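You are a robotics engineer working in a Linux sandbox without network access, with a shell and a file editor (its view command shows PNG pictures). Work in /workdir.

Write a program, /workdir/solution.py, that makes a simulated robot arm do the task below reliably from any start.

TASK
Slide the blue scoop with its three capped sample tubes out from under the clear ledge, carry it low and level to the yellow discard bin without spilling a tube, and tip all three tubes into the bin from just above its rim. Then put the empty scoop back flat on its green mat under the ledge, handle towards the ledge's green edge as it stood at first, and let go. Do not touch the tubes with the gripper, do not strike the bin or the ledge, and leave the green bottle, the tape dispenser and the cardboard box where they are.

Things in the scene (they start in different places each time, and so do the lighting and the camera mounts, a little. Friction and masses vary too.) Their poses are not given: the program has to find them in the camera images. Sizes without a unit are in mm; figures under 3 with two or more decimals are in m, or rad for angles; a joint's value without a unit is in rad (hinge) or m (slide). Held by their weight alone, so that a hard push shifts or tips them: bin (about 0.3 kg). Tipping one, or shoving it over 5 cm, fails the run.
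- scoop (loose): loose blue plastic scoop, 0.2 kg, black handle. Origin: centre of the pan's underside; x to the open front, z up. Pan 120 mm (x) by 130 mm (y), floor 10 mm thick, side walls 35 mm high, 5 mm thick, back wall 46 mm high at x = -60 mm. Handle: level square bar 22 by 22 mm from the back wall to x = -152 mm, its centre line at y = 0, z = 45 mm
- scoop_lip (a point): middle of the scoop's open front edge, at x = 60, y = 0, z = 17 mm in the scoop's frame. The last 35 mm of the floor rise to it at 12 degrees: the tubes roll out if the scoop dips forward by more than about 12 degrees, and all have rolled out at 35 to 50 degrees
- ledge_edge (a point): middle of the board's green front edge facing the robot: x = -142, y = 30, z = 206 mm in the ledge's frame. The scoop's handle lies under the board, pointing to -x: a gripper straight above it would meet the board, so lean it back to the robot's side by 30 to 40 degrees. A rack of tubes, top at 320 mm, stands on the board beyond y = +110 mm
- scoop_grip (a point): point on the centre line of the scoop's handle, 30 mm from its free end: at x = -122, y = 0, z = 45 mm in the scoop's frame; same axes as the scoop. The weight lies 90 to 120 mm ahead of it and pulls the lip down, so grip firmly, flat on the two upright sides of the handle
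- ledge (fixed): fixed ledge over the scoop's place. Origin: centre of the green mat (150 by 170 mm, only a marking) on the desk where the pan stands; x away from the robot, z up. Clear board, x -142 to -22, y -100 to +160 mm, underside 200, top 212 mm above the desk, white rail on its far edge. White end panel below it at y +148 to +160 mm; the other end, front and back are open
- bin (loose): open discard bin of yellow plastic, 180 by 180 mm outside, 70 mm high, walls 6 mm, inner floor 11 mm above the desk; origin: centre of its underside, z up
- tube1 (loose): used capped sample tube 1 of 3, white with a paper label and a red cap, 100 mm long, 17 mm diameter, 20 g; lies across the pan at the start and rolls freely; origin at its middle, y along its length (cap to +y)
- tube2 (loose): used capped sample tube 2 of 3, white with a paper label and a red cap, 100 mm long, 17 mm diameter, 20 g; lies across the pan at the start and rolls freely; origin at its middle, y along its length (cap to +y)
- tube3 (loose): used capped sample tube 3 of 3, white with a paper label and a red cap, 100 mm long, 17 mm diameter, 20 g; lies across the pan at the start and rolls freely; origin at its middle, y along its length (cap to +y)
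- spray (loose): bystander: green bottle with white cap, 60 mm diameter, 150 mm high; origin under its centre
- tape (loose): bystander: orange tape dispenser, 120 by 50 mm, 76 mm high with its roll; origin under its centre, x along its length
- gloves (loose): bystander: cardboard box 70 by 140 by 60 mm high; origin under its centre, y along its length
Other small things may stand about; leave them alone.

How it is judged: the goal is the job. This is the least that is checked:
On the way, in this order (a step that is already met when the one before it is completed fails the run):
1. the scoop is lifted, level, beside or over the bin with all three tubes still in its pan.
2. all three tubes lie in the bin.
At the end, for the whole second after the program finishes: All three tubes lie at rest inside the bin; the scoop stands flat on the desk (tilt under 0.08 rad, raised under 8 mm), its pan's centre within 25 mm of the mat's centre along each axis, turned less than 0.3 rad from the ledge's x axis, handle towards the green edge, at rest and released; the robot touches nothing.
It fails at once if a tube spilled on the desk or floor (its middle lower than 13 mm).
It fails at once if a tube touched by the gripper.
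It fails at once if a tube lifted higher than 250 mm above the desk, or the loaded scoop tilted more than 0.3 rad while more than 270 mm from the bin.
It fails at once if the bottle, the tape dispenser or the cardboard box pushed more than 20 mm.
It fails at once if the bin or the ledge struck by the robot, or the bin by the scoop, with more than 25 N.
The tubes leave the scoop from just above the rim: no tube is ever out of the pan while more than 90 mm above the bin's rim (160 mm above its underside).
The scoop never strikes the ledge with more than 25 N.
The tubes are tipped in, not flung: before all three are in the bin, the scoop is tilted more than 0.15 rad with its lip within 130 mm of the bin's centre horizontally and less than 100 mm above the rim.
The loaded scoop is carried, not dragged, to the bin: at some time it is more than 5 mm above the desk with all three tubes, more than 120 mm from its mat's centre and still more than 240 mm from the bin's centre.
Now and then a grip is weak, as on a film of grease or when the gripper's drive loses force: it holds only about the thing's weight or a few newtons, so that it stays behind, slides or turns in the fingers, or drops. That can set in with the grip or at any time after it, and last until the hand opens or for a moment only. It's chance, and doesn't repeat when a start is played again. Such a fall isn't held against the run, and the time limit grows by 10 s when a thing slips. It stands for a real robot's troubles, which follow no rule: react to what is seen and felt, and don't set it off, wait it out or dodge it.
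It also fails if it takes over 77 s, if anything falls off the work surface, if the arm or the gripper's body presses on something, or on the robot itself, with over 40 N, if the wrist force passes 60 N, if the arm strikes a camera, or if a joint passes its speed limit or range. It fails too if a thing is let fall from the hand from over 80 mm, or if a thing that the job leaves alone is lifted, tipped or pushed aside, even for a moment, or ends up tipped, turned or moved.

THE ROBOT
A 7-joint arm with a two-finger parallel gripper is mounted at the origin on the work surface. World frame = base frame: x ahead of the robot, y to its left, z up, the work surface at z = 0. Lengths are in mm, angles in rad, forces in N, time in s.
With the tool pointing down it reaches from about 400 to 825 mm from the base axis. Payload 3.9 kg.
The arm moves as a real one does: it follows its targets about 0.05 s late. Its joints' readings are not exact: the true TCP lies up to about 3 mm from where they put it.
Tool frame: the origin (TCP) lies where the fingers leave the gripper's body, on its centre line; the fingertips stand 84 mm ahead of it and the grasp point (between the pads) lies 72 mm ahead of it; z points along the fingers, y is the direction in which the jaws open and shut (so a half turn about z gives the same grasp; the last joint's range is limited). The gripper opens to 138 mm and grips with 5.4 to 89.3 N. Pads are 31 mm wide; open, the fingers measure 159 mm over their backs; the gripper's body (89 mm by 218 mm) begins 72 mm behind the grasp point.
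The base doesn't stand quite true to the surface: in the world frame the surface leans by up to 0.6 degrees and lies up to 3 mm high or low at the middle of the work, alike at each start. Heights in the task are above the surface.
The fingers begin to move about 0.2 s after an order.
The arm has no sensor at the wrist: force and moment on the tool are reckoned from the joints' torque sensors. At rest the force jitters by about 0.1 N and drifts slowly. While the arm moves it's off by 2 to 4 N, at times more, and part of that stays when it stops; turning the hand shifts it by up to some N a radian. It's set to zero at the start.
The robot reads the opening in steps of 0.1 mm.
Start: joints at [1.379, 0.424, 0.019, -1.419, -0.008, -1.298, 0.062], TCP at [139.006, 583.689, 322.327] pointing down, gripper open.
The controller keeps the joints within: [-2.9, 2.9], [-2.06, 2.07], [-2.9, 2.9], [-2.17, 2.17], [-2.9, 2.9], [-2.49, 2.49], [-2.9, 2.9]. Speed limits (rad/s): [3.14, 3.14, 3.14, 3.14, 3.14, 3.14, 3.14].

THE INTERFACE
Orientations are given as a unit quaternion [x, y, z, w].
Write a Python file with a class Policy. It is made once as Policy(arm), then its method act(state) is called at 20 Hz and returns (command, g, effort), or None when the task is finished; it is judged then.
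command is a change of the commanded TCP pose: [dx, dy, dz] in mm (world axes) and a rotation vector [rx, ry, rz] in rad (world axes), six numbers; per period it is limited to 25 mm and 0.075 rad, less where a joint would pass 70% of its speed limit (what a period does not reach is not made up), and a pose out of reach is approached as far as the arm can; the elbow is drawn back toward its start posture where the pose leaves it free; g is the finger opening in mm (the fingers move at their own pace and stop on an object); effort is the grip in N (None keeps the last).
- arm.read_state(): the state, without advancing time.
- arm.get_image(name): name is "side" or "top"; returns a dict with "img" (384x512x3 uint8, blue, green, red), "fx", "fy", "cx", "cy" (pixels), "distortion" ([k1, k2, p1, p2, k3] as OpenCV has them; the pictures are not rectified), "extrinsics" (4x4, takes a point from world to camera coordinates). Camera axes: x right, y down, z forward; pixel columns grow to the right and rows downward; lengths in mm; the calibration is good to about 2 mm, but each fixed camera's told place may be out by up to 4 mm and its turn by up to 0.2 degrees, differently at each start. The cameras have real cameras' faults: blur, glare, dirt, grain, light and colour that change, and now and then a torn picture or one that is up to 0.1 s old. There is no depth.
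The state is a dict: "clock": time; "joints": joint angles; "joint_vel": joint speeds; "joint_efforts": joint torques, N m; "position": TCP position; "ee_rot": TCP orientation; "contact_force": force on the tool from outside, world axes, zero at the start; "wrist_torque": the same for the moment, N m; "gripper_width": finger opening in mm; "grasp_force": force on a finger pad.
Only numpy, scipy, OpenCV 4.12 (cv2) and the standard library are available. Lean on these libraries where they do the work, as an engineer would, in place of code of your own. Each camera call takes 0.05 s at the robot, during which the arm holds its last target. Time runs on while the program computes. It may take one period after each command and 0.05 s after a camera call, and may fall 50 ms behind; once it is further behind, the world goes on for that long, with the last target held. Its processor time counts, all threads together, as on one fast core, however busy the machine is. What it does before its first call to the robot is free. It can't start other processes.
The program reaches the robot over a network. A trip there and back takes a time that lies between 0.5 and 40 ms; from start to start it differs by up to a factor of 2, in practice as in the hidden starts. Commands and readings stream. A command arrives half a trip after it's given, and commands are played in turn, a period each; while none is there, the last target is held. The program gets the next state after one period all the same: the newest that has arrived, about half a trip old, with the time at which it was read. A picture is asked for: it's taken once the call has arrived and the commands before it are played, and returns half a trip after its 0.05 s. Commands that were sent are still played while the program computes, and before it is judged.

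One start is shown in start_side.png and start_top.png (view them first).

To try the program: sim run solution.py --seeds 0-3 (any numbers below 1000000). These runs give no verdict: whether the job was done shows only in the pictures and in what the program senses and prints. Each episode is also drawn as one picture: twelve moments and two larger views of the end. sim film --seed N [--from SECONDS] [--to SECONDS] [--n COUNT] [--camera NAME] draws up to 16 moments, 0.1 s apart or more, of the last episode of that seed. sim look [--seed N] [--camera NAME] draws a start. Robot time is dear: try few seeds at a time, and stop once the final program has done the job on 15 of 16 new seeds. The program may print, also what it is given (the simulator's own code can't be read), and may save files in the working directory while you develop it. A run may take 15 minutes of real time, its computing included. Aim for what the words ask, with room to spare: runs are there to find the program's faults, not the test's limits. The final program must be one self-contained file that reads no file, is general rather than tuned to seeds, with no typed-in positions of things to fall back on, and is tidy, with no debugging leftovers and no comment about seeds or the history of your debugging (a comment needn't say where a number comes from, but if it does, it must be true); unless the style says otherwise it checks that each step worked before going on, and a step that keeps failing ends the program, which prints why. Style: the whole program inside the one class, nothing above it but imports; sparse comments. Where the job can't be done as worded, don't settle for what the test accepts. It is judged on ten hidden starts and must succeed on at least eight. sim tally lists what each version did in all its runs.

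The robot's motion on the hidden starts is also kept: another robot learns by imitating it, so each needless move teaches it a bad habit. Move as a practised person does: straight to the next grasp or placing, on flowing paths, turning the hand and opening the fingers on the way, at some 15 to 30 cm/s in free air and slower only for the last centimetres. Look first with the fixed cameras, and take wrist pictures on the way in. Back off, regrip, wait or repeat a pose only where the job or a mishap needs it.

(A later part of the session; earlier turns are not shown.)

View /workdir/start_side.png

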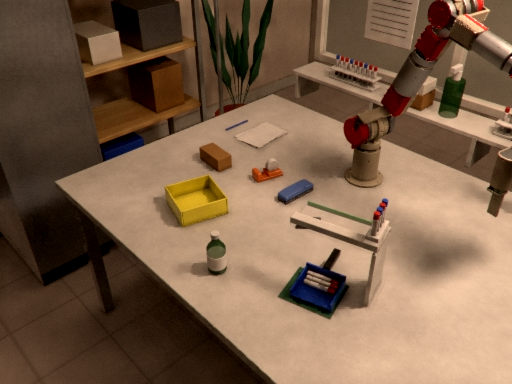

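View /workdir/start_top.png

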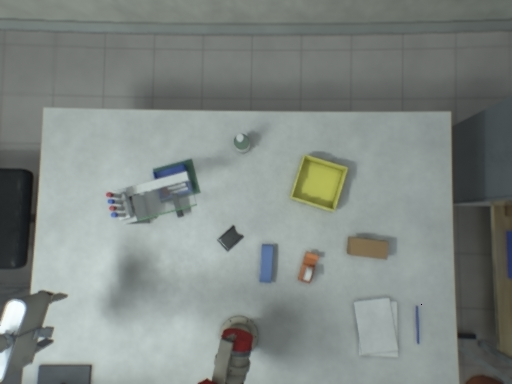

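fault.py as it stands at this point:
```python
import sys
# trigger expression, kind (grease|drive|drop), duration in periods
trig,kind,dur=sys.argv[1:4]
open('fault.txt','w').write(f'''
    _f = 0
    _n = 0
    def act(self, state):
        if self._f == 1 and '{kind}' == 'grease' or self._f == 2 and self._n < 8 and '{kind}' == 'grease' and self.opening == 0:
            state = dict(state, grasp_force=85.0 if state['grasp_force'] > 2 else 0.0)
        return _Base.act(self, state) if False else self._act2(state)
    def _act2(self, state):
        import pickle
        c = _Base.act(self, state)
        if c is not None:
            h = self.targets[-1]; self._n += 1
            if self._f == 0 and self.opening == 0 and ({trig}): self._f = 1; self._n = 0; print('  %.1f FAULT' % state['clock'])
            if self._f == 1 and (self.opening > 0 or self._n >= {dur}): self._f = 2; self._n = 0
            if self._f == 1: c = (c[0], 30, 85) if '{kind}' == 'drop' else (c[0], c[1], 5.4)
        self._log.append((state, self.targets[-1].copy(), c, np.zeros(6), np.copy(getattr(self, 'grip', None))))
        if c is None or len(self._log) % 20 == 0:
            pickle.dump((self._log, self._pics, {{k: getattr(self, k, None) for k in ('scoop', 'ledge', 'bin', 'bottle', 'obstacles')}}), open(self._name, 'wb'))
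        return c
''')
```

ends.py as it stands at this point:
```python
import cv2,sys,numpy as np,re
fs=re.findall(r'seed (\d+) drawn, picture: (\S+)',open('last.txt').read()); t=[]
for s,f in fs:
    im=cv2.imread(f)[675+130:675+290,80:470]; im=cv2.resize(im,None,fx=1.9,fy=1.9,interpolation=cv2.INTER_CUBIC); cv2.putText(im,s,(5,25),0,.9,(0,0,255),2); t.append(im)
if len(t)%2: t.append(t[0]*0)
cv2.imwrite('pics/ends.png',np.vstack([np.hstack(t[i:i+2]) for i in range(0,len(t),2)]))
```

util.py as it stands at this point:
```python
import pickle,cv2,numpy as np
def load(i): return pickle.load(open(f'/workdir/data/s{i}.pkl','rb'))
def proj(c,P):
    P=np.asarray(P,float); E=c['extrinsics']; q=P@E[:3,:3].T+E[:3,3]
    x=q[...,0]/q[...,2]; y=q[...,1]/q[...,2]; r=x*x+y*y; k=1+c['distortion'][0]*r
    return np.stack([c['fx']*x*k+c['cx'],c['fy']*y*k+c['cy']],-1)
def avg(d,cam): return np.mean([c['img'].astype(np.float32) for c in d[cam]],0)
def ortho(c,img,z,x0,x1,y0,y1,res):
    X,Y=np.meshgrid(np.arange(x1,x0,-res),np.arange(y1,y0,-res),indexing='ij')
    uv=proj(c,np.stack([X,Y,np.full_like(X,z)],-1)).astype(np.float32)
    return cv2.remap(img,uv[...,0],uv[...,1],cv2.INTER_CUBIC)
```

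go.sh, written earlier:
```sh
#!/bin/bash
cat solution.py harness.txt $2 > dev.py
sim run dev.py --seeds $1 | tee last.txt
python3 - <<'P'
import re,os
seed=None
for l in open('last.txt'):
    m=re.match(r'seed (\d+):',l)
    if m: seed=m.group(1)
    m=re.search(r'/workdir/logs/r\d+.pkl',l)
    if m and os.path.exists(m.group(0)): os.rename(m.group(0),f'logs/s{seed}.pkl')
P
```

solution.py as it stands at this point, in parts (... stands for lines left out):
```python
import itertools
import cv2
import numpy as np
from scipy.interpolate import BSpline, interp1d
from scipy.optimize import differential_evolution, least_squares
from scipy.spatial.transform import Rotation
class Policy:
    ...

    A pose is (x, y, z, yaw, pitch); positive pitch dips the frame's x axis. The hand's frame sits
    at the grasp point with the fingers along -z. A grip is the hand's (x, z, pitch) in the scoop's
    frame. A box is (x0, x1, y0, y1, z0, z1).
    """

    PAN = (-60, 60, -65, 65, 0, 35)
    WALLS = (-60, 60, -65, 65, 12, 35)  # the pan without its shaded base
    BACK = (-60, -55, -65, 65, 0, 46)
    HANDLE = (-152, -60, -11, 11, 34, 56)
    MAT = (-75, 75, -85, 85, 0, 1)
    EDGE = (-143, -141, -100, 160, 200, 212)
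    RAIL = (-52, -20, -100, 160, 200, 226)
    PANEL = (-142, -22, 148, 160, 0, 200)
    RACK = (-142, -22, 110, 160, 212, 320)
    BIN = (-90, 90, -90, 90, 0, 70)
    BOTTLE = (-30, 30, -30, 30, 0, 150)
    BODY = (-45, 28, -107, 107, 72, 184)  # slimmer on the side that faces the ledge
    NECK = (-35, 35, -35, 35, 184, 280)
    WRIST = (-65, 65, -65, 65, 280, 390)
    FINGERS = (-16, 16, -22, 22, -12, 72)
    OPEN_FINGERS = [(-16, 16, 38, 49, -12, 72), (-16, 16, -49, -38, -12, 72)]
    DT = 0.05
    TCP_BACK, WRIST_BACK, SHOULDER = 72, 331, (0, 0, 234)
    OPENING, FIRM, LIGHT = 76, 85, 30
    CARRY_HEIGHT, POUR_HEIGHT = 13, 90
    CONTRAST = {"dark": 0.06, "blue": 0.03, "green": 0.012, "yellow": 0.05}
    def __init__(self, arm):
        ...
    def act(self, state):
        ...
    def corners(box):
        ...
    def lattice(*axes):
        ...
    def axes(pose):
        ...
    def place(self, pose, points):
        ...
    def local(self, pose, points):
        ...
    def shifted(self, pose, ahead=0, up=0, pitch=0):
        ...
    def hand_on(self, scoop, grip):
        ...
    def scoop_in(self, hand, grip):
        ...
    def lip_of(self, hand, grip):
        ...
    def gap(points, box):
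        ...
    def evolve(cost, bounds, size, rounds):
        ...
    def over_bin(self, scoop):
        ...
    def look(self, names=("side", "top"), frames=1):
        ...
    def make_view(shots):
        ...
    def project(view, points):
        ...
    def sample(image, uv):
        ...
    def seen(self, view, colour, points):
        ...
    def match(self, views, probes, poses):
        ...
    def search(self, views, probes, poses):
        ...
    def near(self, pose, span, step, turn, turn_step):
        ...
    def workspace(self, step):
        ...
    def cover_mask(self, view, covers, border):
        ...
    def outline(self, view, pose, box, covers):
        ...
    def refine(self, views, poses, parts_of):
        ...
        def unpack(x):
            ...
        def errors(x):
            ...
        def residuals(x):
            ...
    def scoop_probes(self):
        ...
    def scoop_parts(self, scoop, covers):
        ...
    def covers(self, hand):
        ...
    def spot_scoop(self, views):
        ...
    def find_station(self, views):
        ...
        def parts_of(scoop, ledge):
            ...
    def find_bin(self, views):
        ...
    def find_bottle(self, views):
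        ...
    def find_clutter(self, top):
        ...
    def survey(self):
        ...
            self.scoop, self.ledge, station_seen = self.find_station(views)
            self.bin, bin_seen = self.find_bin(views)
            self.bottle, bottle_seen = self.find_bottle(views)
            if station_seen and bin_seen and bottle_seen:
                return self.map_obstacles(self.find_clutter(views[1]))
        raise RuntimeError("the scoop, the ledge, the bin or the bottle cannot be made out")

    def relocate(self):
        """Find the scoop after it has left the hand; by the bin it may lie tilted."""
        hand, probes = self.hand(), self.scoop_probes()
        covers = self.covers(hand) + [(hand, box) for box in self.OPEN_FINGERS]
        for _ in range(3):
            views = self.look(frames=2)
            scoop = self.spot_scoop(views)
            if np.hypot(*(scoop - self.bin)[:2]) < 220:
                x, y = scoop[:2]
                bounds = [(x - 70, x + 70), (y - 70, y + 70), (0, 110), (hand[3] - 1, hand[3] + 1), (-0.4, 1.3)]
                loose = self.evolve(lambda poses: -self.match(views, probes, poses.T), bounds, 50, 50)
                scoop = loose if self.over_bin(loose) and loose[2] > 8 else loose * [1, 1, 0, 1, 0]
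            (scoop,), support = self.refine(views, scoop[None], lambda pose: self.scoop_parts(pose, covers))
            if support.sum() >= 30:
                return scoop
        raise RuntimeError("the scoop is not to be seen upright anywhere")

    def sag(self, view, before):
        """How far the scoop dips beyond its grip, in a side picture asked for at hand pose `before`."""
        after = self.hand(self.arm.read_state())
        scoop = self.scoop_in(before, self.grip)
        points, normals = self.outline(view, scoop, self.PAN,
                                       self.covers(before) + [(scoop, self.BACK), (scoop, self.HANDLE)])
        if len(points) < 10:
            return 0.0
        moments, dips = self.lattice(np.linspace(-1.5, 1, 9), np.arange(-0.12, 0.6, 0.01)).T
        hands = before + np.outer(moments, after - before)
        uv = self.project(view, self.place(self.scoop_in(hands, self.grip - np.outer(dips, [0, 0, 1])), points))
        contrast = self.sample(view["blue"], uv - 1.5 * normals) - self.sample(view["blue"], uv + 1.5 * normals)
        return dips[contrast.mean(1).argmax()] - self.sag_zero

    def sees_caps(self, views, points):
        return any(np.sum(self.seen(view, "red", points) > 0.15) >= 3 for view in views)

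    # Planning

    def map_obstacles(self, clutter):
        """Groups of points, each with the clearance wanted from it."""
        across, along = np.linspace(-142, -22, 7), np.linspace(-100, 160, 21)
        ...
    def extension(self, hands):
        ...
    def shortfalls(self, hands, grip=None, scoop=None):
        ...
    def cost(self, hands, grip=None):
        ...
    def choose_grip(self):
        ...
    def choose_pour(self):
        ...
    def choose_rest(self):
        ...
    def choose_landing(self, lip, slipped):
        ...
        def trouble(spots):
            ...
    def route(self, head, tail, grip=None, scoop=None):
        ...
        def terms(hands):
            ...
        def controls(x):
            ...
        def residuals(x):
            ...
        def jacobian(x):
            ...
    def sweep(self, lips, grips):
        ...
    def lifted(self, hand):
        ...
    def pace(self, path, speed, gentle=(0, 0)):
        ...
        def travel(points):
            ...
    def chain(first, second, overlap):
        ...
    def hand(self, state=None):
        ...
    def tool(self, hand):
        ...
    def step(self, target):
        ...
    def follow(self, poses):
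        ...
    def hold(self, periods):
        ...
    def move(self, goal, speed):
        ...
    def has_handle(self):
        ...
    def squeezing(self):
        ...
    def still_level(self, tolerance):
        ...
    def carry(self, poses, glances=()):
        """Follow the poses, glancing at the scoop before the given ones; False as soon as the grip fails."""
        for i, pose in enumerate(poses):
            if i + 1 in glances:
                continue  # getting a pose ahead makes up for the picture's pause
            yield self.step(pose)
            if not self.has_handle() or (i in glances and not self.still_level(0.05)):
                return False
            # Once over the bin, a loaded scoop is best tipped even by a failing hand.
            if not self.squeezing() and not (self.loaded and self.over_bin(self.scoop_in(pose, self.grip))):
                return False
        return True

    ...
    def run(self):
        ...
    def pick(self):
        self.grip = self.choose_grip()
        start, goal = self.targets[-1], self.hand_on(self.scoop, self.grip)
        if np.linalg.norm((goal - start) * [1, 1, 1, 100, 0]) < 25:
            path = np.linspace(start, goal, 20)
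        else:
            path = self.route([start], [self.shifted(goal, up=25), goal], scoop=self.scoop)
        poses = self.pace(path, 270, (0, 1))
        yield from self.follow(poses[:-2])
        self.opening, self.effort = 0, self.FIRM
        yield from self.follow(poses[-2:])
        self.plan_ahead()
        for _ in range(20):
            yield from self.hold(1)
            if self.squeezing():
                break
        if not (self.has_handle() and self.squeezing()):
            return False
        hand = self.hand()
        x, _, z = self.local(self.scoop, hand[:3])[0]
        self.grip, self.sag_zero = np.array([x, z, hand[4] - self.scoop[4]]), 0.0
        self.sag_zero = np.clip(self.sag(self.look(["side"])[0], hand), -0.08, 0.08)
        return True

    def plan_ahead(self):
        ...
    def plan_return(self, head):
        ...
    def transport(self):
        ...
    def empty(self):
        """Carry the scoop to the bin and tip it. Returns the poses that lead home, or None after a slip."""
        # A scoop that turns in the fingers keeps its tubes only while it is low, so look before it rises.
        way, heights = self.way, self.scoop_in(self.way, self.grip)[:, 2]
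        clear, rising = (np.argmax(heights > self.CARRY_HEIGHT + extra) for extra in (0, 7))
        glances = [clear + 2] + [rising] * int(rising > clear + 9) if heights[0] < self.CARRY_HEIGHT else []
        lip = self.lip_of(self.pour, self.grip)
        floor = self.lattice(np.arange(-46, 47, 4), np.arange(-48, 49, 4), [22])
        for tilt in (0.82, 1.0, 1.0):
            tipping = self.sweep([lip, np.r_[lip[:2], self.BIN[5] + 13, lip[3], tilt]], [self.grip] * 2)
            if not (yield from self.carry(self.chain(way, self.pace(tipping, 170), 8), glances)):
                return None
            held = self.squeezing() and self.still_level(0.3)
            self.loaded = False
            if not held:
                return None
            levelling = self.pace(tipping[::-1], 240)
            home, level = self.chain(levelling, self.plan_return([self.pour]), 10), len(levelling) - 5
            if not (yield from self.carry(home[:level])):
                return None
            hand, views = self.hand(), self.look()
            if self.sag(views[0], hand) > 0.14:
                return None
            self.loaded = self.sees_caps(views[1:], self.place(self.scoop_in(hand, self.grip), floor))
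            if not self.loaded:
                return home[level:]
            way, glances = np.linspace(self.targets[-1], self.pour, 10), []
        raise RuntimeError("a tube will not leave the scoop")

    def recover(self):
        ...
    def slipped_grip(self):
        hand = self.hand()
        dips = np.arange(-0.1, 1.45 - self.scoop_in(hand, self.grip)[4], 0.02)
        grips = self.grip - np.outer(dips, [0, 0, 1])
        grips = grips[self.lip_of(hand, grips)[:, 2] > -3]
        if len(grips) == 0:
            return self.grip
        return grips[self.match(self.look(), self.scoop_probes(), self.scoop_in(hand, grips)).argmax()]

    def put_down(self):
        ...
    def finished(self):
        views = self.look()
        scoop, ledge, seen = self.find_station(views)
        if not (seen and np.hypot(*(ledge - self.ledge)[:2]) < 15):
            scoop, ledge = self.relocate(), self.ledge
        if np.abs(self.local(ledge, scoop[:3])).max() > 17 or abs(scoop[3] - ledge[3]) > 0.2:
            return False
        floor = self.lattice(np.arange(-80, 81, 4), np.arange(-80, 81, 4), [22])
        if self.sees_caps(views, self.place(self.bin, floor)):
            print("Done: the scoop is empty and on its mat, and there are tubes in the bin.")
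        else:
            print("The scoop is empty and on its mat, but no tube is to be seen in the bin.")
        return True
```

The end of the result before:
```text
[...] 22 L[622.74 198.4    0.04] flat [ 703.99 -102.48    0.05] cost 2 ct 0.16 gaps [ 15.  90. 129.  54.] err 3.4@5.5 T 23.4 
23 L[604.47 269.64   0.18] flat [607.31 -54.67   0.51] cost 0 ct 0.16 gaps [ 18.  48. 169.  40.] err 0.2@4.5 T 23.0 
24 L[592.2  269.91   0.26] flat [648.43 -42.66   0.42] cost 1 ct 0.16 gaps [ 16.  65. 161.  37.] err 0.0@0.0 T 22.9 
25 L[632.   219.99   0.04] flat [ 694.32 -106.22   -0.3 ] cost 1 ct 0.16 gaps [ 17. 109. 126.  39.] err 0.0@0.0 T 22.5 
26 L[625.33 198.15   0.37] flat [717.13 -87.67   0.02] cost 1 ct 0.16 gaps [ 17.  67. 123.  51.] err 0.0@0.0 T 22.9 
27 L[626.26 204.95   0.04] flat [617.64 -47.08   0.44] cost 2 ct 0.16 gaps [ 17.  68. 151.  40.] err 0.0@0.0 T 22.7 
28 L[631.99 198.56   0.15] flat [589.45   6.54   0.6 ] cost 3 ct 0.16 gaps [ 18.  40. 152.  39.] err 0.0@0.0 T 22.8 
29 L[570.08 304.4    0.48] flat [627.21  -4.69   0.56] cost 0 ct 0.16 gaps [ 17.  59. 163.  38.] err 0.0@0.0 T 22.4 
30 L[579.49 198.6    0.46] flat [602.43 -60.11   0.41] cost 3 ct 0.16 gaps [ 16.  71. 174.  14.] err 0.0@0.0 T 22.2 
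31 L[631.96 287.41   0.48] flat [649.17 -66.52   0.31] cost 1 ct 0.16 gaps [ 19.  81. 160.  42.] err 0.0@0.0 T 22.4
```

```bash
cd /workdir; rm -f all.txt
python3 fault.py "self.loaded and h[4]>-0.3" grease 999; ./go.sh 26 fault.txt | tee -a all.txt
python3 fault.py "self.loaded and h[4]>0.2" drop 6; ./go.sh 27 fault.txt | tee -a all.txt
python3 fault.py "not self.loaded and h[1]>-20" drop 6; ./go.sh 28 fault.txt | tee -a all.txt
python3 fault.py "not self.loaded and h[1]>-60" grease 4; ./go.sh 29 fault.txt | tee -a all.txt; cp all.txt last.txt; python3 ends.py
```

View /workdir/pics/ends.png

```text
seed 26: ran (26.42 s, 0.89 s of it while the program computed)
  peaks (forces smoothed over 0.04 s; joint_speed as a share of its limit): {'wrist_N': 7.94, 'joint_speed': 0.5}
  printed:
    /workdir/logs/r220674860572.pkl
      station [599.78, 227.31, 0.37] [10.8  2.6] -0.07 True
      4.8 sag -0.03
      5.4 sag -0.01
      6.4 sag -0.03
      9.2 FAULT
      10.9 sag 0.42
    The grip failed; taking the scoop afresh.
      12.0 slipped by 0.34
      19.2 relocated [602.3, -80.66, 0.0, 0.38, 0.0]
      20.8 sag -0.03
      station [600.36, 227.98, 0.36] [ 2.2 -3.9] 0.0 True
      caps [289, 73] ['0.24', '0.54']
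    Done: the scoop is empty and on its mat, and there are tubes in the bin.
seed 26 drawn, picture: /workdir/pics/film_36_26.png
1 run
seed 27: ran (24.81 s, 0.82 s of it while the program computed)
  peaks (forces smoothed over 0.04 s; joint_speed as a share of its limit): {'wrist_N': 13.71, 'joint_speed': 0.63}
  printed:
    /workdir/logs/r220706267304.pkl
      station [612.69, 238.96, 0.19] [8.7 8.7] -0.07 True
      4.3 sag -0.06
      5.1 sag -0.03
      6.3 sag -0.06
      10.1 FAULT
    The grip failed; taking the scoop afresh.
      13.4 relocated [595.1, -289.2, 32.48, -0.94, 0.06]
      16.1 sag 0.06
      station [611.27, 237.61, 0.2] [ 2.7 -9.1] -0.03 True
      caps [132, 127] ['0.75', '0.58']
    Done: the scoop is empty and on its mat, and there are tubes in the bin.
seed 27 drawn, picture: /workdir/pics/film_37_27.png
1 run
seed 28: ran (25.25 s, 1.23 s of it while the program computed)
  peaks (forces smoothed over 0.04 s; joint_speed as a share of its limit): {'wrist_N': 4.43, 'joint_speed': 0.75}
  printed:
    /workdir/logs/r220740994124.pkl
      station [619.06, 308.4, 0.06] [-5.9 -5.3] 0.11 True
      4.1 sag -0.02
      4.7 sag -0.08
      6.3 sag -0.04
      10.6 sag 0.08
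      13.1 sag 0.05
      caps [0] ['-0.46']
      14.1 FAULT
    The grip failed; taking the scoop afresh.
      14.6 slipped by 0.22
      16.4 relocated [602.33, 0.37, 0.0, -0.0, 0.0]
      19.6 sag -0.02
      station [619.06, 308.86, 0.07] [10.2 -2.7] -0.02 True
      caps [1544, 148] ['0.48', '0.45']
    Done: the scoop is empty and on its mat, and there are tubes in the bin.
seed 28 drawn, picture: /workdir/pics/film_38_28.png
1 run
seed 29: ran (19.67 s, 0.54 s of it while the program computed)
  peaks (forces smoothed over 0.04 s; joint_speed as a share of its limit): {'wrist_N': 8.32, 'joint_speed': 0.42}
  printed:
    /workdir/logs/r220773182781.pkl
      station [570.04, 261.61, 0.17] [ -5.6 -12.1] -0.01 True
      4.4 sag -0.04
      5.0 sag 0.03
      6.7 sag -0.02
      11.0 sag 0.07
      13.2 sag 0.06
      caps [0] ['-0.53']
      14.6 FAULT
      station [569.94, 262.43, 0.16] [0.8 5.7] 0.02 True
      caps [235, 120] ['1.02', '0.67']
    Done: the scoop is empty and on its mat, and there are tubes in the bin.
seed 29 drawn, picture: /workdir/pics/film_39_29.png
1 run
```

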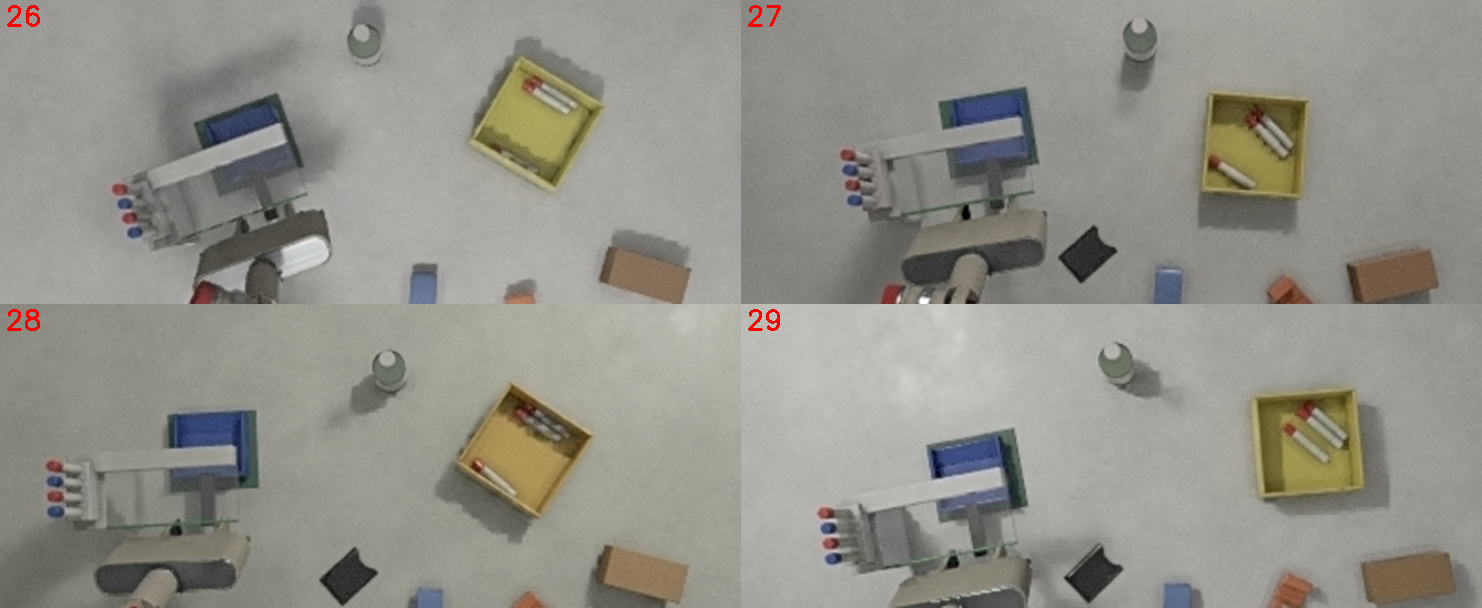

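```bash
cd /workdir; cat > sag2.py <<'E'
import pickle,sys,time
from util import *
from solution import Policy
np.set_printoptions(precision=2,suppress=True,linewidth=250,formatter={'float':lambda x:'%5.2f'%x})
def sag(p,v,h0,h1,g,box,feat,w,rng,pen):
    s=p.scoop_in(h0,g); pts,nr=p.outline(v,s,box,p.covers(h0)+[(s,p.BACK),(s,p.HANDLE)])
    m,d=p.lattice(np.linspace(*rng,13),np.arange(-.14,.3,.005)).T
    H=h0+np.outer(m,h1-h0); uv=p.project(v,p.place(p.scoop_in(H,g-np.outer(d,[0,0,1])),pts))
    f=feat(v); c=(p.sample(f,uv-w*nr)-p.sample(f,uv+w*nr))
    if pen==1: c=c[:,nr[:,1]<0]
    if pen==2: c=c[:,nr[:,1]>0]
    c=c.mean(1); return d[c.argmax()]
blue=lambda v:v['blue']; mix=lambda v:v['dark']+.5*v['blue']-1.5*v['green']; lin=lambda v:v['blue']*(1.2-v['dark']); sat=lambda v:np.clip(v['blue'],-.05,.25); mix2=lambda v:np.clip(v['dark'],.4,.9)+v['blue']*.5-v['green']
P=Policy
V=[(P.PAN,blue,1.5,(-1.5,1),0),(P.WALLS,blue,1.5,(-1.5,1),0),(P.WALLS,blue,2.5,(-1.5,1),0),(P.PAN,sat,1.5,(-1.5,1),0),(P.PAN,sat,2.5,(-1.5,1),0),(P.PAN,mix,1.5,(-1.5,1),0),(P.PAN,mix2,2,(-1.5,1),0),(P.PAN,blue,1.5,(-1.5,1),1),(P.PAN,mix,1.5,(-1.5,1),1),(P.WALLS,lin,2,(-1.5,1),0)]
neg=[];tiles=[]
for seed in (12,20,21,22,23,24,25,26,27,28,29):
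    log,pics,sc=pickle.load(open(f'logs/s{seed}.pkl','rb')); p=Policy(None); p.__dict__.update(sc); ref=None
    for i,n,c in [q for q in pics[4:] if q[1]=='side'][:{24:2,12:3}.get(seed,3)]:
        g=log[i][4]; h0=p.hand(log[i][0]); h1=p.hand(log[i+1][0]); v=p.make_view([c])
        z=p.scoop_in(h0,g)[2]
        if z>40: continue
        r=np.array([sag(p,v,h0,h1,g,*a) for a in V])
        if seed in (21,27,28,29):
            ps=p.scoop_in(h0,g); u0=(proj(c,ps[:3]+[0,0,20])-45).astype(int); im=cv2.resize(c['img'][u0[1]:u0[1]+90,u0[0]:u0[0]+90],(450,450),interpolation=cv2.INTER_CUBIC); im=np.clip(im*(170/np.median(im)),0,255).astype(np.uint8)
            cv2.polylines(im,[cv2.convexHull(((proj(c,p.place(ps,p.corners(p.PAN)))-u0+.5)*5).astype(np.int32))],True,(0,0,255)); tiles.append(im)
        if ref is None: ref=r; continue
        pos=seed in(12,24) or (seed==25 and log[i][0]['clock']>6)
        print(seed,'%.1f z%3.0f'%(log[i][0]['clock'],z),r-ref,'SLIP %.2f'%(z/182) if pos else '')
        if not pos: neg.append(r-ref)
print('mean        ',np.mean(neg,0));print('std         ',np.std(neg,0))
cv2.imwrite('pics/z.png',np.vstack([np.hstack(tiles[j:j+3]) for j in range(0,12,3)]))
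E
OMP_NUM_THREADS=1 python3 sag2.py
```

View /workdir/pics/z.png

```text
12 5.8 z 11 [ 0.06  0.07  0.07  0.07  0.05  0.07  0.07  0.06  0.06  0.08] SLIP 0.06
12 7.5 z 17 [ 0.10  0.11  0.10  0.11  0.10  0.11  0.11  0.10  0.09  0.11] SLIP 0.10
20 5.3 z  6 [ 0.02  0.02  0.06  0.03  0.04  0.12  0.01  0.01  0.02  0.03] 
20 6.5 z 19 [ 0.02  0.01  0.06  0.04  0.08  0.02  0.02  0.02 -0.02  0.04] 
21 5.8 z 13 [-0.01  0.01  0.02  0.02  0.04  0.01  0.01  0.03  0.04  0.01] 
21 6.7 z 16 [-0.04 -0.01  0.02 -0.02 -0.01  0.02 -0.04 -0.09 -0.09  0.02] 
22 5.4 z  5 [-0.02 -0.01 -0.01  0.00  0.01 -0.01 -0.01 -0.03 -0.03 -0.01] 
22 6.4 z 21 [-0.01 -0.03 -0.03 -0.01 -0.02  0.00 -0.08  0.07 -0.02  0.02] 
23 4.9 z 15 [-0.01  0.02  0.01  0.01  0.02  0.02  0.01 -0.03  0.00  0.03] 
23 6.2 z 17 [-0.01 -0.01 -0.04 -0.01 -0.03  0.03 -0.01  0.06  0.08  0.05] 
24 5.2 z 11 [ 0.06  0.08  0.08  0.09  0.10  0.08  0.08  0.11  0.19  0.07] SLIP 0.06
25 5.5 z  8 [ 0.00  0.02  0.04  0.02  0.00  0.00  0.02  0.01 -0.01  0.04] 
25 6.4 z 18 [ 0.10  0.08  0.13  0.08  0.12  0.07  0.05  0.10  0.02  0.14] SLIP 0.10
26 5.4 z  5 [-0.01  0.01  0.01  0.02  0.04  0.02 -0.01  0.02 -0.01  0.00] 
26 6.4 z 18 [-0.01 -0.02  0.03  0.00  0.05 -0.01 -0.04 -0.02 -0.05  0.01] 
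27 5.1 z 17 [-0.03 -0.02 -0.02 -0.02  0.01 -0.01 -0.01 -0.06  0.02  0.00] 
27 6.3 z 18 [-0.05 -0.03 -0.03 -0.03 -0.02 -0.06 -0.11 -0.09 -0.06  0.00] 
28 4.7 z 15 [-0.04 -0.03  0.03 -0.02 -0.02 -0.03 -0.04 -0.01 -0.08  0.05] 
28 6.3 z 18 [-0.05 -0.03  0.00 -0.02 -0.02 -0.05 -0.07 -0.07 -0.04  0.04] 
29 5.0 z  9 [-0.04 -0.02 -0.01 -0.01 -0.01 -0.03 -0.02 -0.06 -0.04  0.00] 
29 6.7 z 19 [-0.01  0.01  0.02  0.02  0.01  0.05 -0.03 -0.12 -0.11  0.02] 
mean         [-0.02 -0.01  0.01  0.00  0.01  0.01 -0.02 -0.02 -0.02  0.02]
std          [ 0.02  0.02  0.03  0.02  0.03  0.04  0.03  0.05  0.04  0.02]
```

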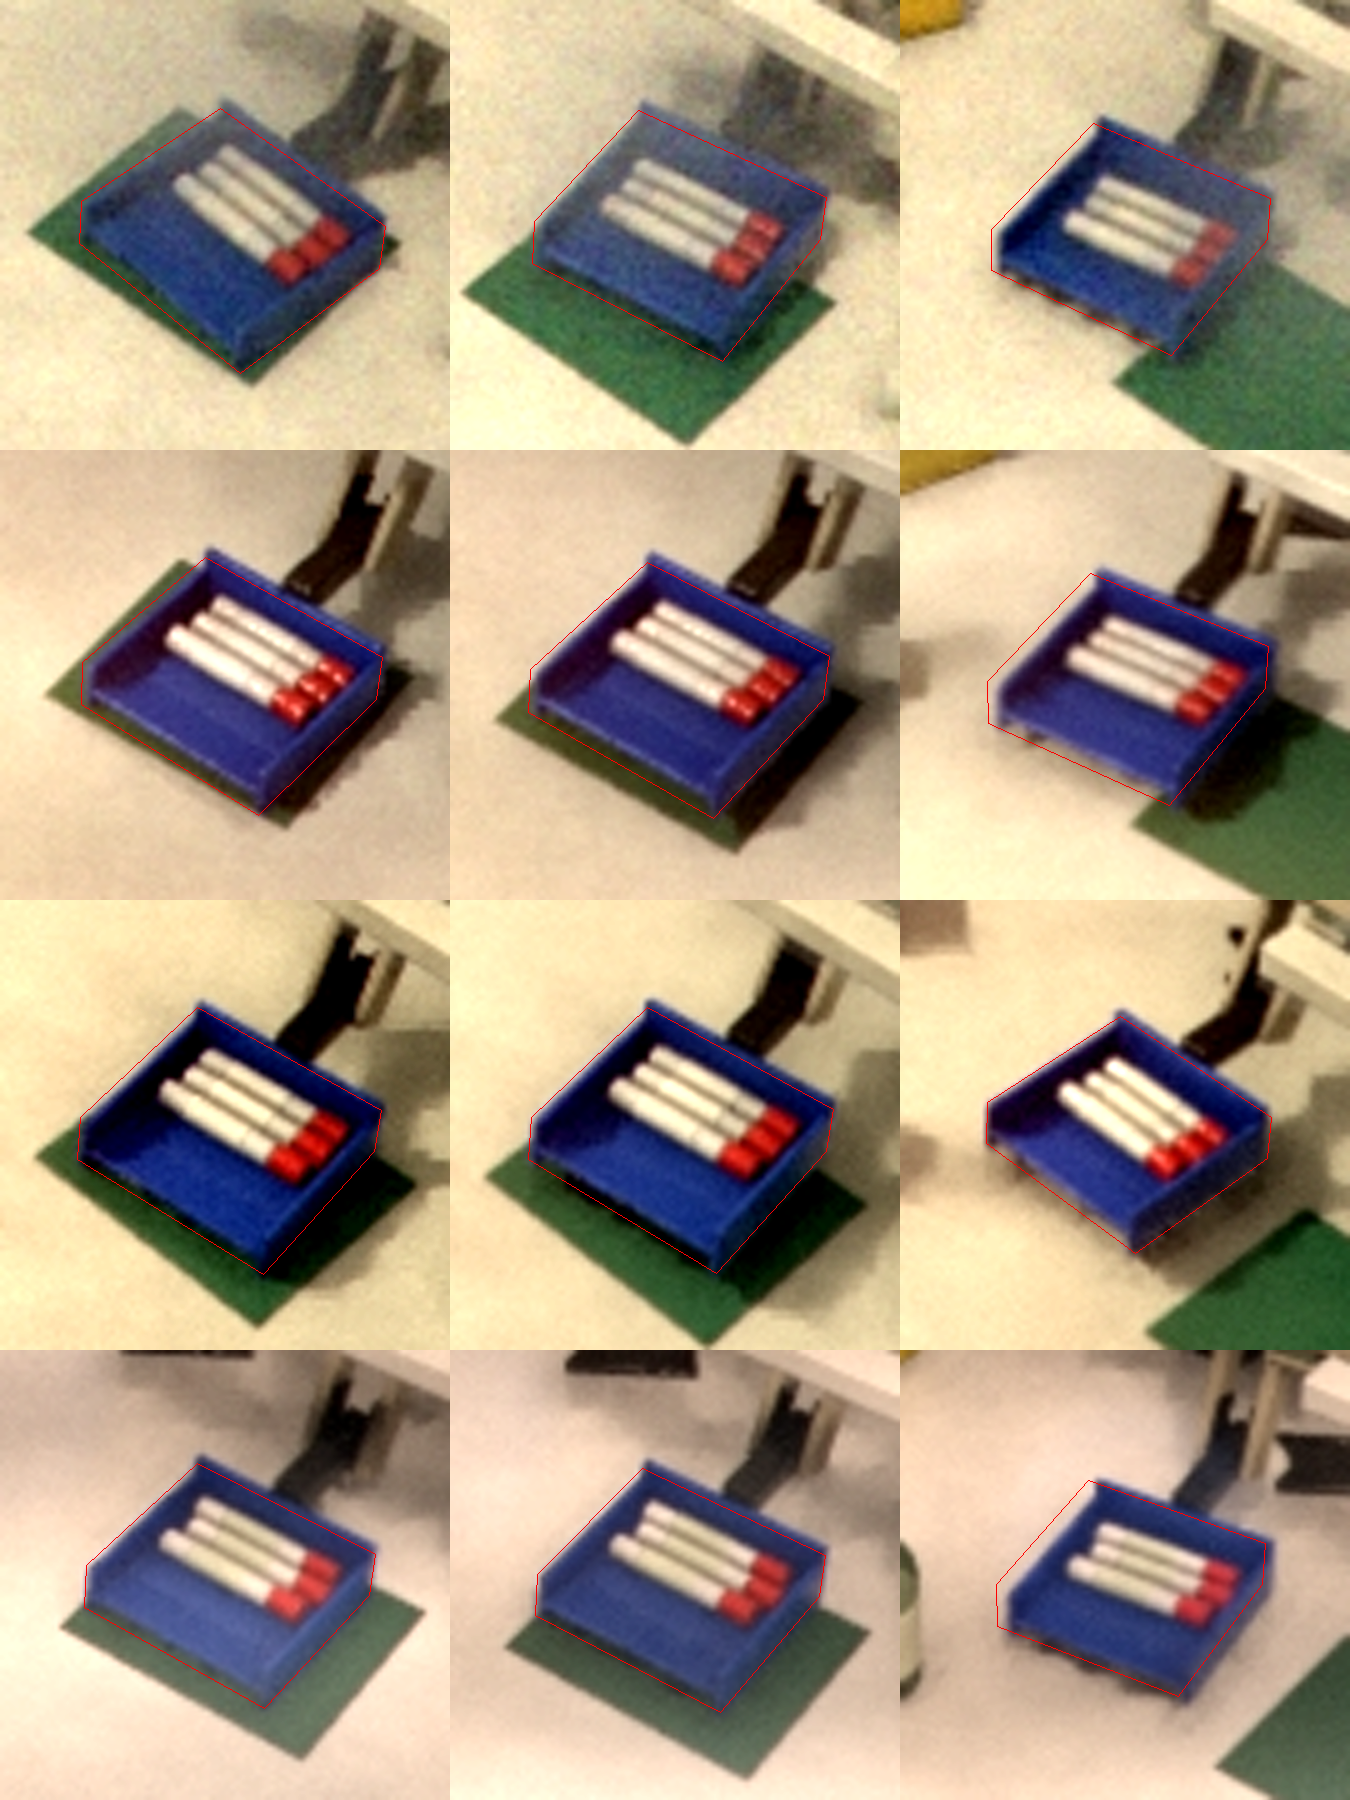

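```bash
cd /workdir; python3 - <<'E'
s=open('solution.py').read()
def rep(a,b):
    global s
    assert a in s,a
    s=s.replace(a,b)
rep('''        points, normals = self.outline(view, scoop, self.PAN,
''','''        points, normals = self.outline(view, scoop, self.WALLS,
''')
rep("# the pan without its shaded base","# the pan without its base, which the lip overhangs")
rep("self.lattice(np.linspace(-1.5, 1, 9), np.arange(-0.12, 0.6, 0.01)).T","self.lattice(np.linspace(-1.5, 1, 11), np.arange(-0.12, 0.6, 0.008)).T")
rep("not self.still_level(0.05)","not self.still_level(0.045)")
rep('''    def sees_caps(self, views, points):
        return any(np.sum(self.seen(view, "red", points) > 0.15) >= 3 for view in views)
''','''    def sees_caps(self, top, pose, half):
        """Whether red caps show on the square of the given half width round the pose."""
        across = np.arange(-half, half + 1, 4)
        red = self.seen(top, "red", self.place(pose, self.lattice(across, across, [22])))
        return np.sum(red > max(np.median(red), 0) + 0.12) >= 3
''')
rep('''        floor = self.lattice(np.arange(-46, 47, 4), np.arange(-48, 49, 4), [22])
''','')
rep("self.sees_caps(views[1:], self.place(self.scoop_in(hand, self.grip), floor))","self.sees_caps(views[1], self.scoop_in(hand, self.grip), 48)")
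rep('''        floor = self.lattice(np.arange(-80, 81, 4), np.arange(-80, 81, 4), [22])
        if self.sees_caps(views, self.place(self.bin, floor)):''','''        if self.sees_caps(views[1], self.bin, 80):''')
rep('''            if support.sum() >= 30:
                return scoop
''','''            if support.sum() >= 30:
                self.loaded = self.loaded or self.sees_caps(views[1], scoop, 48)
                return scoop
''')
rep('''        hand = self.hand()
        x, _, z = self.local(self.scoop, hand[:3])[0]
        self.grip, self.sag_zero = np.array([x, z, hand[4] - self.scoop[4]]), 0.0
        self.sag_zero = np.clip(self.sag(self.look(["side"])[0], hand), -0.08, 0.08)
        return True
''','''        self.grip, self.sag_zero = self.present_grip(), 0.0
        self.sag_zero = np.clip(self.sag(self.look(["side"])[0], self.hand()), -0.1, 0.1)
        return True

    def present_grip(self):
        hand = self.hand()
        x, _, z = self.local(self.scoop, hand[:3])[0]
        return np.array([x, z, hand[4] - self.scoop[4]])
''')
rep('''        self.plan_ahead()
''','''        self.grip = self.present_grip()
        self.plan_ahead()
''')
rep('''        clear, rising = (np.argmax(heights > self.CARRY_HEIGHT + extra) for extra in (0, 7))
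        glances = [clear + 2] + [rising] * int(rising > clear + 9) if heights[0] < self.CARRY_HEIGHT else []
''','''        aloft, rising = np.argmax(heights > 11) + 4, np.argmax(heights > 20)
        if self.over_bin(self.scoop):
            glances = []
        else:
            glances = [aloft, rising] if rising > aloft + 8 else [min(aloft, rising + 1)]
''')
open('solution.py','w').write(s)
s=open('harness.txt').read()
a=s.index("    def sees_caps"); b=s.index("    def relocate")
s=s[:a]+'''    def sees_caps(self, top, pose, half):
        across = np.arange(-half, half + 1, 4)
        red = self.seen(top, "red", self.place(pose, self.lattice(across, across, [22])))
        r = super().sees_caps(top, pose, half); print('  caps', half, r, 'max %.2f med %.2f' % (red.max(), np.median(red))); return r
'''+s[b:]
s=s.replace("print('  %.1f sag %.2f' % (self.state['clock'], r))","print('  %.1f sag %.2f z %.0f' % (self.state['clock'], r, self.scoop_in(before, self.grip)[2]))")
open('harness.txt','w').write(s)
E
cat > brief.py <<'E'
import re,sys
t=sys.stdin.read()
t=re.sub(r'\n    /workdir/logs\S+','',t); t=re.sub(r'\n  peaks \(.*?\):','',t); t=t.replace('\n  printed:',''); t=re.sub(r'\n      ',' |',t); t=re.sub(r'seed \d+ drawn.*\n','',t)
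print(t.replace(' of it while the program computed',''))
E
./go.sh 30-37 | python3 brief.py; python3 ends.py; python3 stats.py 30 31 32 33 34 35 36 37
```

View /workdir/pics/ends.png

View /workdir/pics/v.png

```text
seed 30: ran (19.96 s, 0.84 s) {'wrist_N': 10.39, 'joint_speed': 0.67} |station [582.73, 248.49, 0.31] [ 9.7 10.2] -0.1 True |4.7 sag 0.00 z 0 |5.5 sag 0.02 z 9 |6.8 sag 0.02 z 16 |11.1 sag 0.08 z 125 |13.8 sag 0.02 z 92 |caps 48 False max -0.36 med -0.67 |station [582.44, 249.02, 0.32] [6.7 1.8] -0.02 True |caps 80 True max 0.44 med 0.05
    Done: the scoop is empty and on its mat, and there are tubes in the bin.
seed 31: ran (19.45 s, 0.75 s) {'wrist_N': 5.79, 'joint_speed': 0.58} |station [623.93, 207.54, 0.26] [  5.9 -12.3] -0.06 True |4.6 sag -0.02 z -0 |5.3 sag -0.04 z 10 |6.5 sag -0.02 z 16 |10.8 sag 0.12 z 125 |13.4 sag 0.04 z 92 |caps 48 False max -0.52 med -0.71 |station [623.24, 207.63, 0.26] [ 4.8 -3.6] 0.01 True |caps 80 True max 0.53 med 0.13
    Done: the scoop is empty and on its mat, and there are tubes in the bin.
seed 32: ran (20.12 s, 0.5 s) {'wrist_N': 6.78, 'joint_speed': 0.53} |station [578.27, 271.67, 0.2] [ 7.3 15. ] 0.05 True |4.3 sag 0.02 z 0 |5.1 sag 0.02 z 10 |6.8 sag 0.01 z 18 |11.2 sag 0.11 z 124 |13.6 sag 0.07 z 91 |caps 48 False max -0.15 med -0.56 |station [578.18, 272.07, 0.19] [4.  2.6] 0.0 True |caps 80 True max 0.55 med 0.10
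    Done: the scoop is empty and on its mat, and there are tubes in the bin.
seed 33: ran (19.3 s, 0.75 s) {'wrist_N': 5.88, 'joint_speed': 0.58} |station [595.57, 270.3, 0.16] [ 5.9 -2.8] 0.02 True |4.3 sag 0.05 z 0 |5.0 sag -0.02 z 12 |6.6 sag -0.02 z 14 |10.8 sag 0.09 z 125 |13.2 sag 0.06 z 89 |caps 48 False max -0.51 med -0.69 |station [595.19, 270.65, 0.16] [6.6 0.4] 0.0 True |caps 80 True max 0.58 med 0.08
    Done: the scoop is empty and on its mat, and there are tubes in the bin.
seed 34: ran (19.55 s, 0.68 s) {'wrist_N': 4.34, 'joint_speed': 0.49} |station [567.02, 306.46, 0.34] [0.6 7.6] 0.1 True |4.4 sag 0.02 z 0 |5.1 sag -0.04 z 8 |6.3 sag 0.02 z 15 |10.8 sag 0.13 z 125 |13.3 sag 0.05 z 91 |caps 48 False max -0.49 med -0.70 |station [567.01, 306.48, 0.34] [ 4.6 -1.1] -0.01 True |caps 80 True max 0.46 med 0.10
    Done: the scoop is empty and on its mat, and there are tubes in the bin.
seed 35: ran (19.13 s, 0.66 s) {'wrist_N': 7.6, 'joint_speed': 0.51} |station [588.6, 257.09, 0.47] [ -4.8 -15. ] 0.1 True |4.5 sag 0.02 z 0 |5.2 sag -0.02 z 10 |6.2 sag -0.02 z 18 |10.5 sag 0.10 z 126 |13.2 sag 0.01 z 93 |caps 48 False max -0.46 med -0.64 |station [589.23, 257.81, 0.48] [2.8 5.8] -0.0 True |caps 80 True max 0.52 med 0.09
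    Done: the scoop is empty and on its mat, and there are tubes in the bin.
seed 36: ran (19.7 s, 0.68 s) {'wrist_N': 6.13, 'joint_speed': 0.49} |station [577.8, 246.7, 0.23] [ 6.5 -0.2] 0.08 True |4.8 sag 0.01 z 0 |5.4 sag 0.02 z 11 |6.7 sag 0.00 z 18 |10.9 sag 0.10 z 124 |13.5 sag 0.02 z 93 |caps 48 False max -0.46 med -0.63 |station [577.43, 246.35, 0.23] [ 4.6 -2.8] -0.01 True |caps 80 True max 0.36 med 0.05
    Done: the scoop is empty and on its mat, and there are tubes in the bin.
seed 37: ran (19.36 s, 0.67 s) {'wrist_N': 5.34, 'joint_speed': 0.51} |station [613.09, 278.08, 0.37] [ 0.7 -1.2] -0.11 True |4.3 sag 0.02 z 0 |5.0 sag 0.00 z 12 |6.4 sag 0.00 z 16 |10.8 sag 0.07 z 126 |13.1 sag 0.05 z 93 |caps 48 False max -0.43 med -0.67 |station [613.23, 278.72, 0.37] [ 4.3 -3.5] 0.01 True |caps 80 True max 0.68 med 0.05
    Done: the scoop is empty and on its mat, and there are tubes in the bin.
8 run

30 lean 29 min gap ledge/bin/bottle [13.4 15.3 26.3] track 9.7 ext 356 T 18.4
31 lean 29 min gap ledge/bin/bottle [15.3 12.9 28.2] track 9.3 ext 379 T 17.9
32 lean 29 min gap ledge/bin/bottle [17.2 13.1 27.9] track 10.0 ext 364 T 18.6
33 lean 28 min gap ledge/bin/bottle [16.7 14.  26.7] track 10.0 ext 375 T 17.7
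34 lean 28 min gap ledge/bin/bottle [16.8 14.2 25.2] track 9.8 ext 376 T 18.0
35 lean 27 min gap ledge/bin/bottle [17.  12.5 24.6] track 10.2 ext 378 T 17.6
36 lean 28 min gap ledge/bin/bottle [15.1 14.7 26.9] track 10.0 ext 362 T 18.1
37 lean 29 min gap ledge/bin/bottle [16.8 14.1 31.9] track 9.6 ext 388 T 17.8
```

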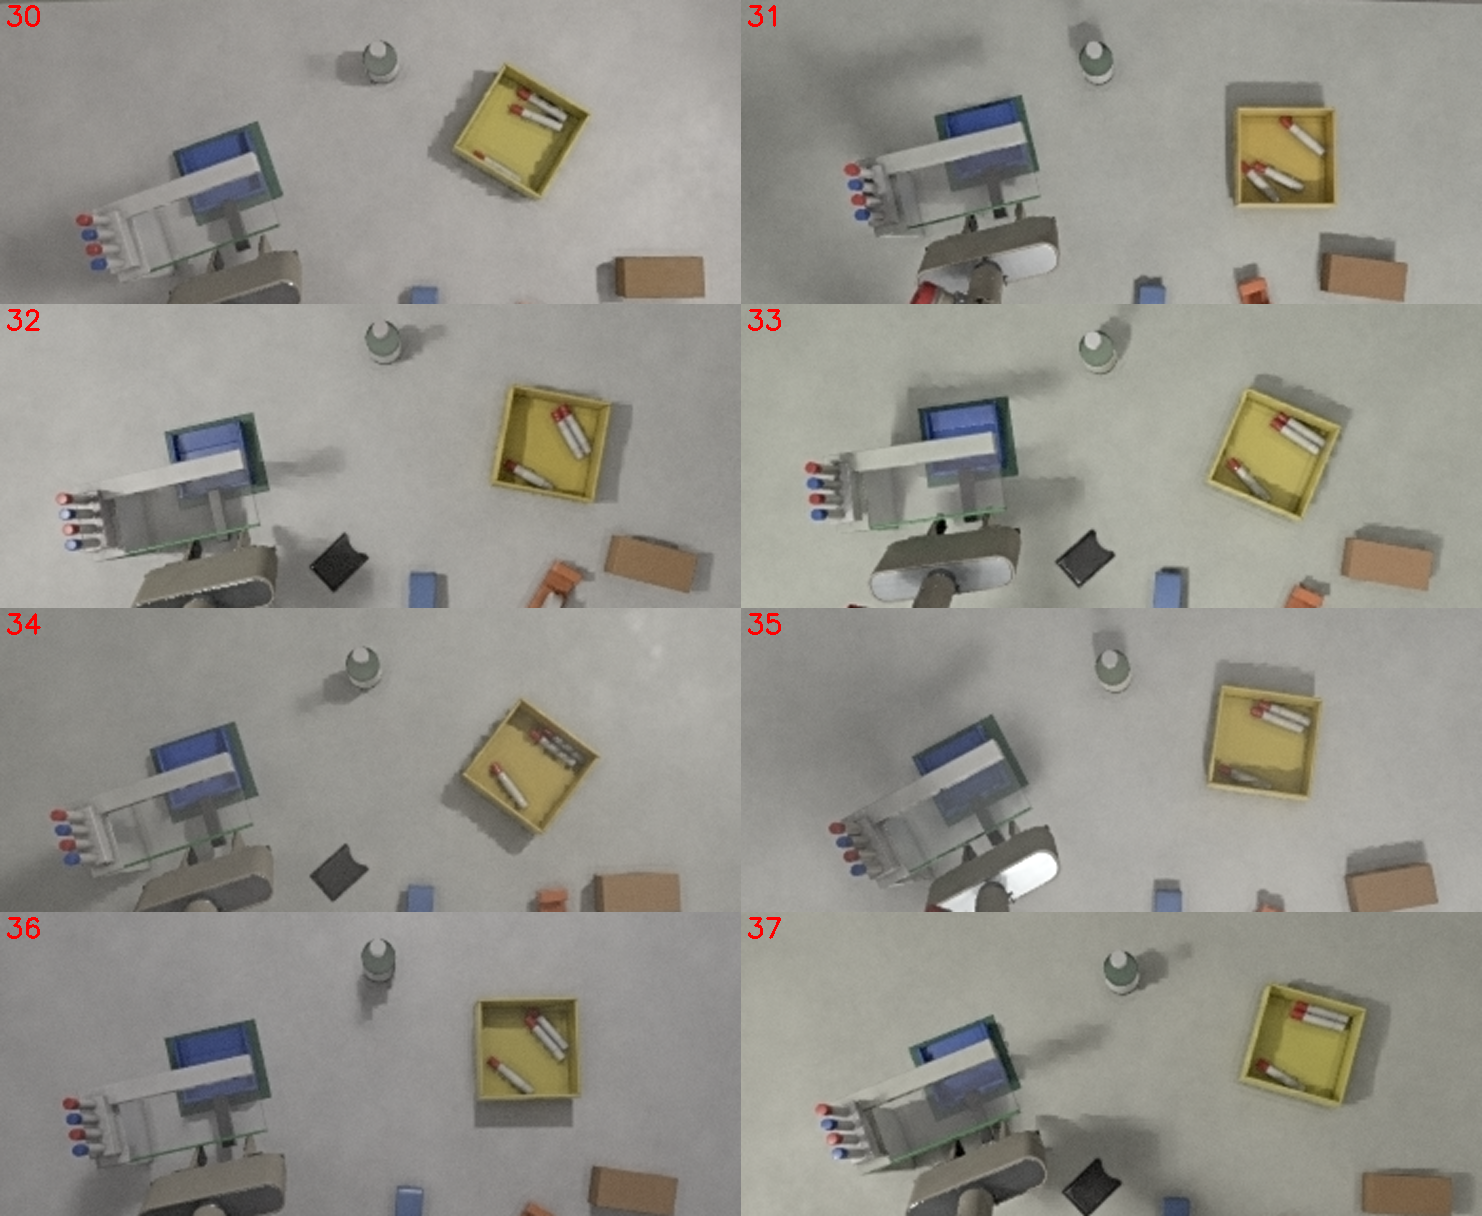

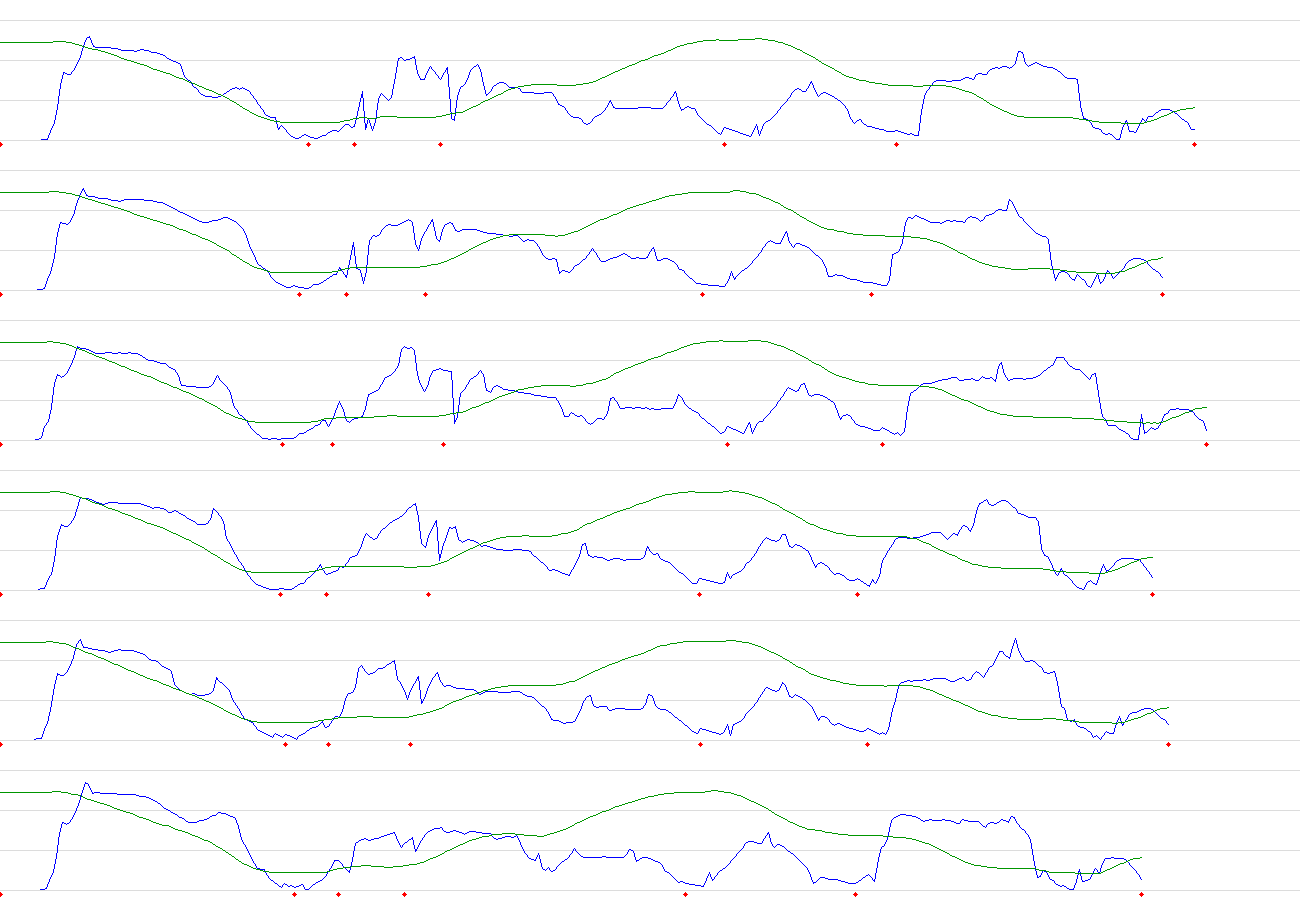

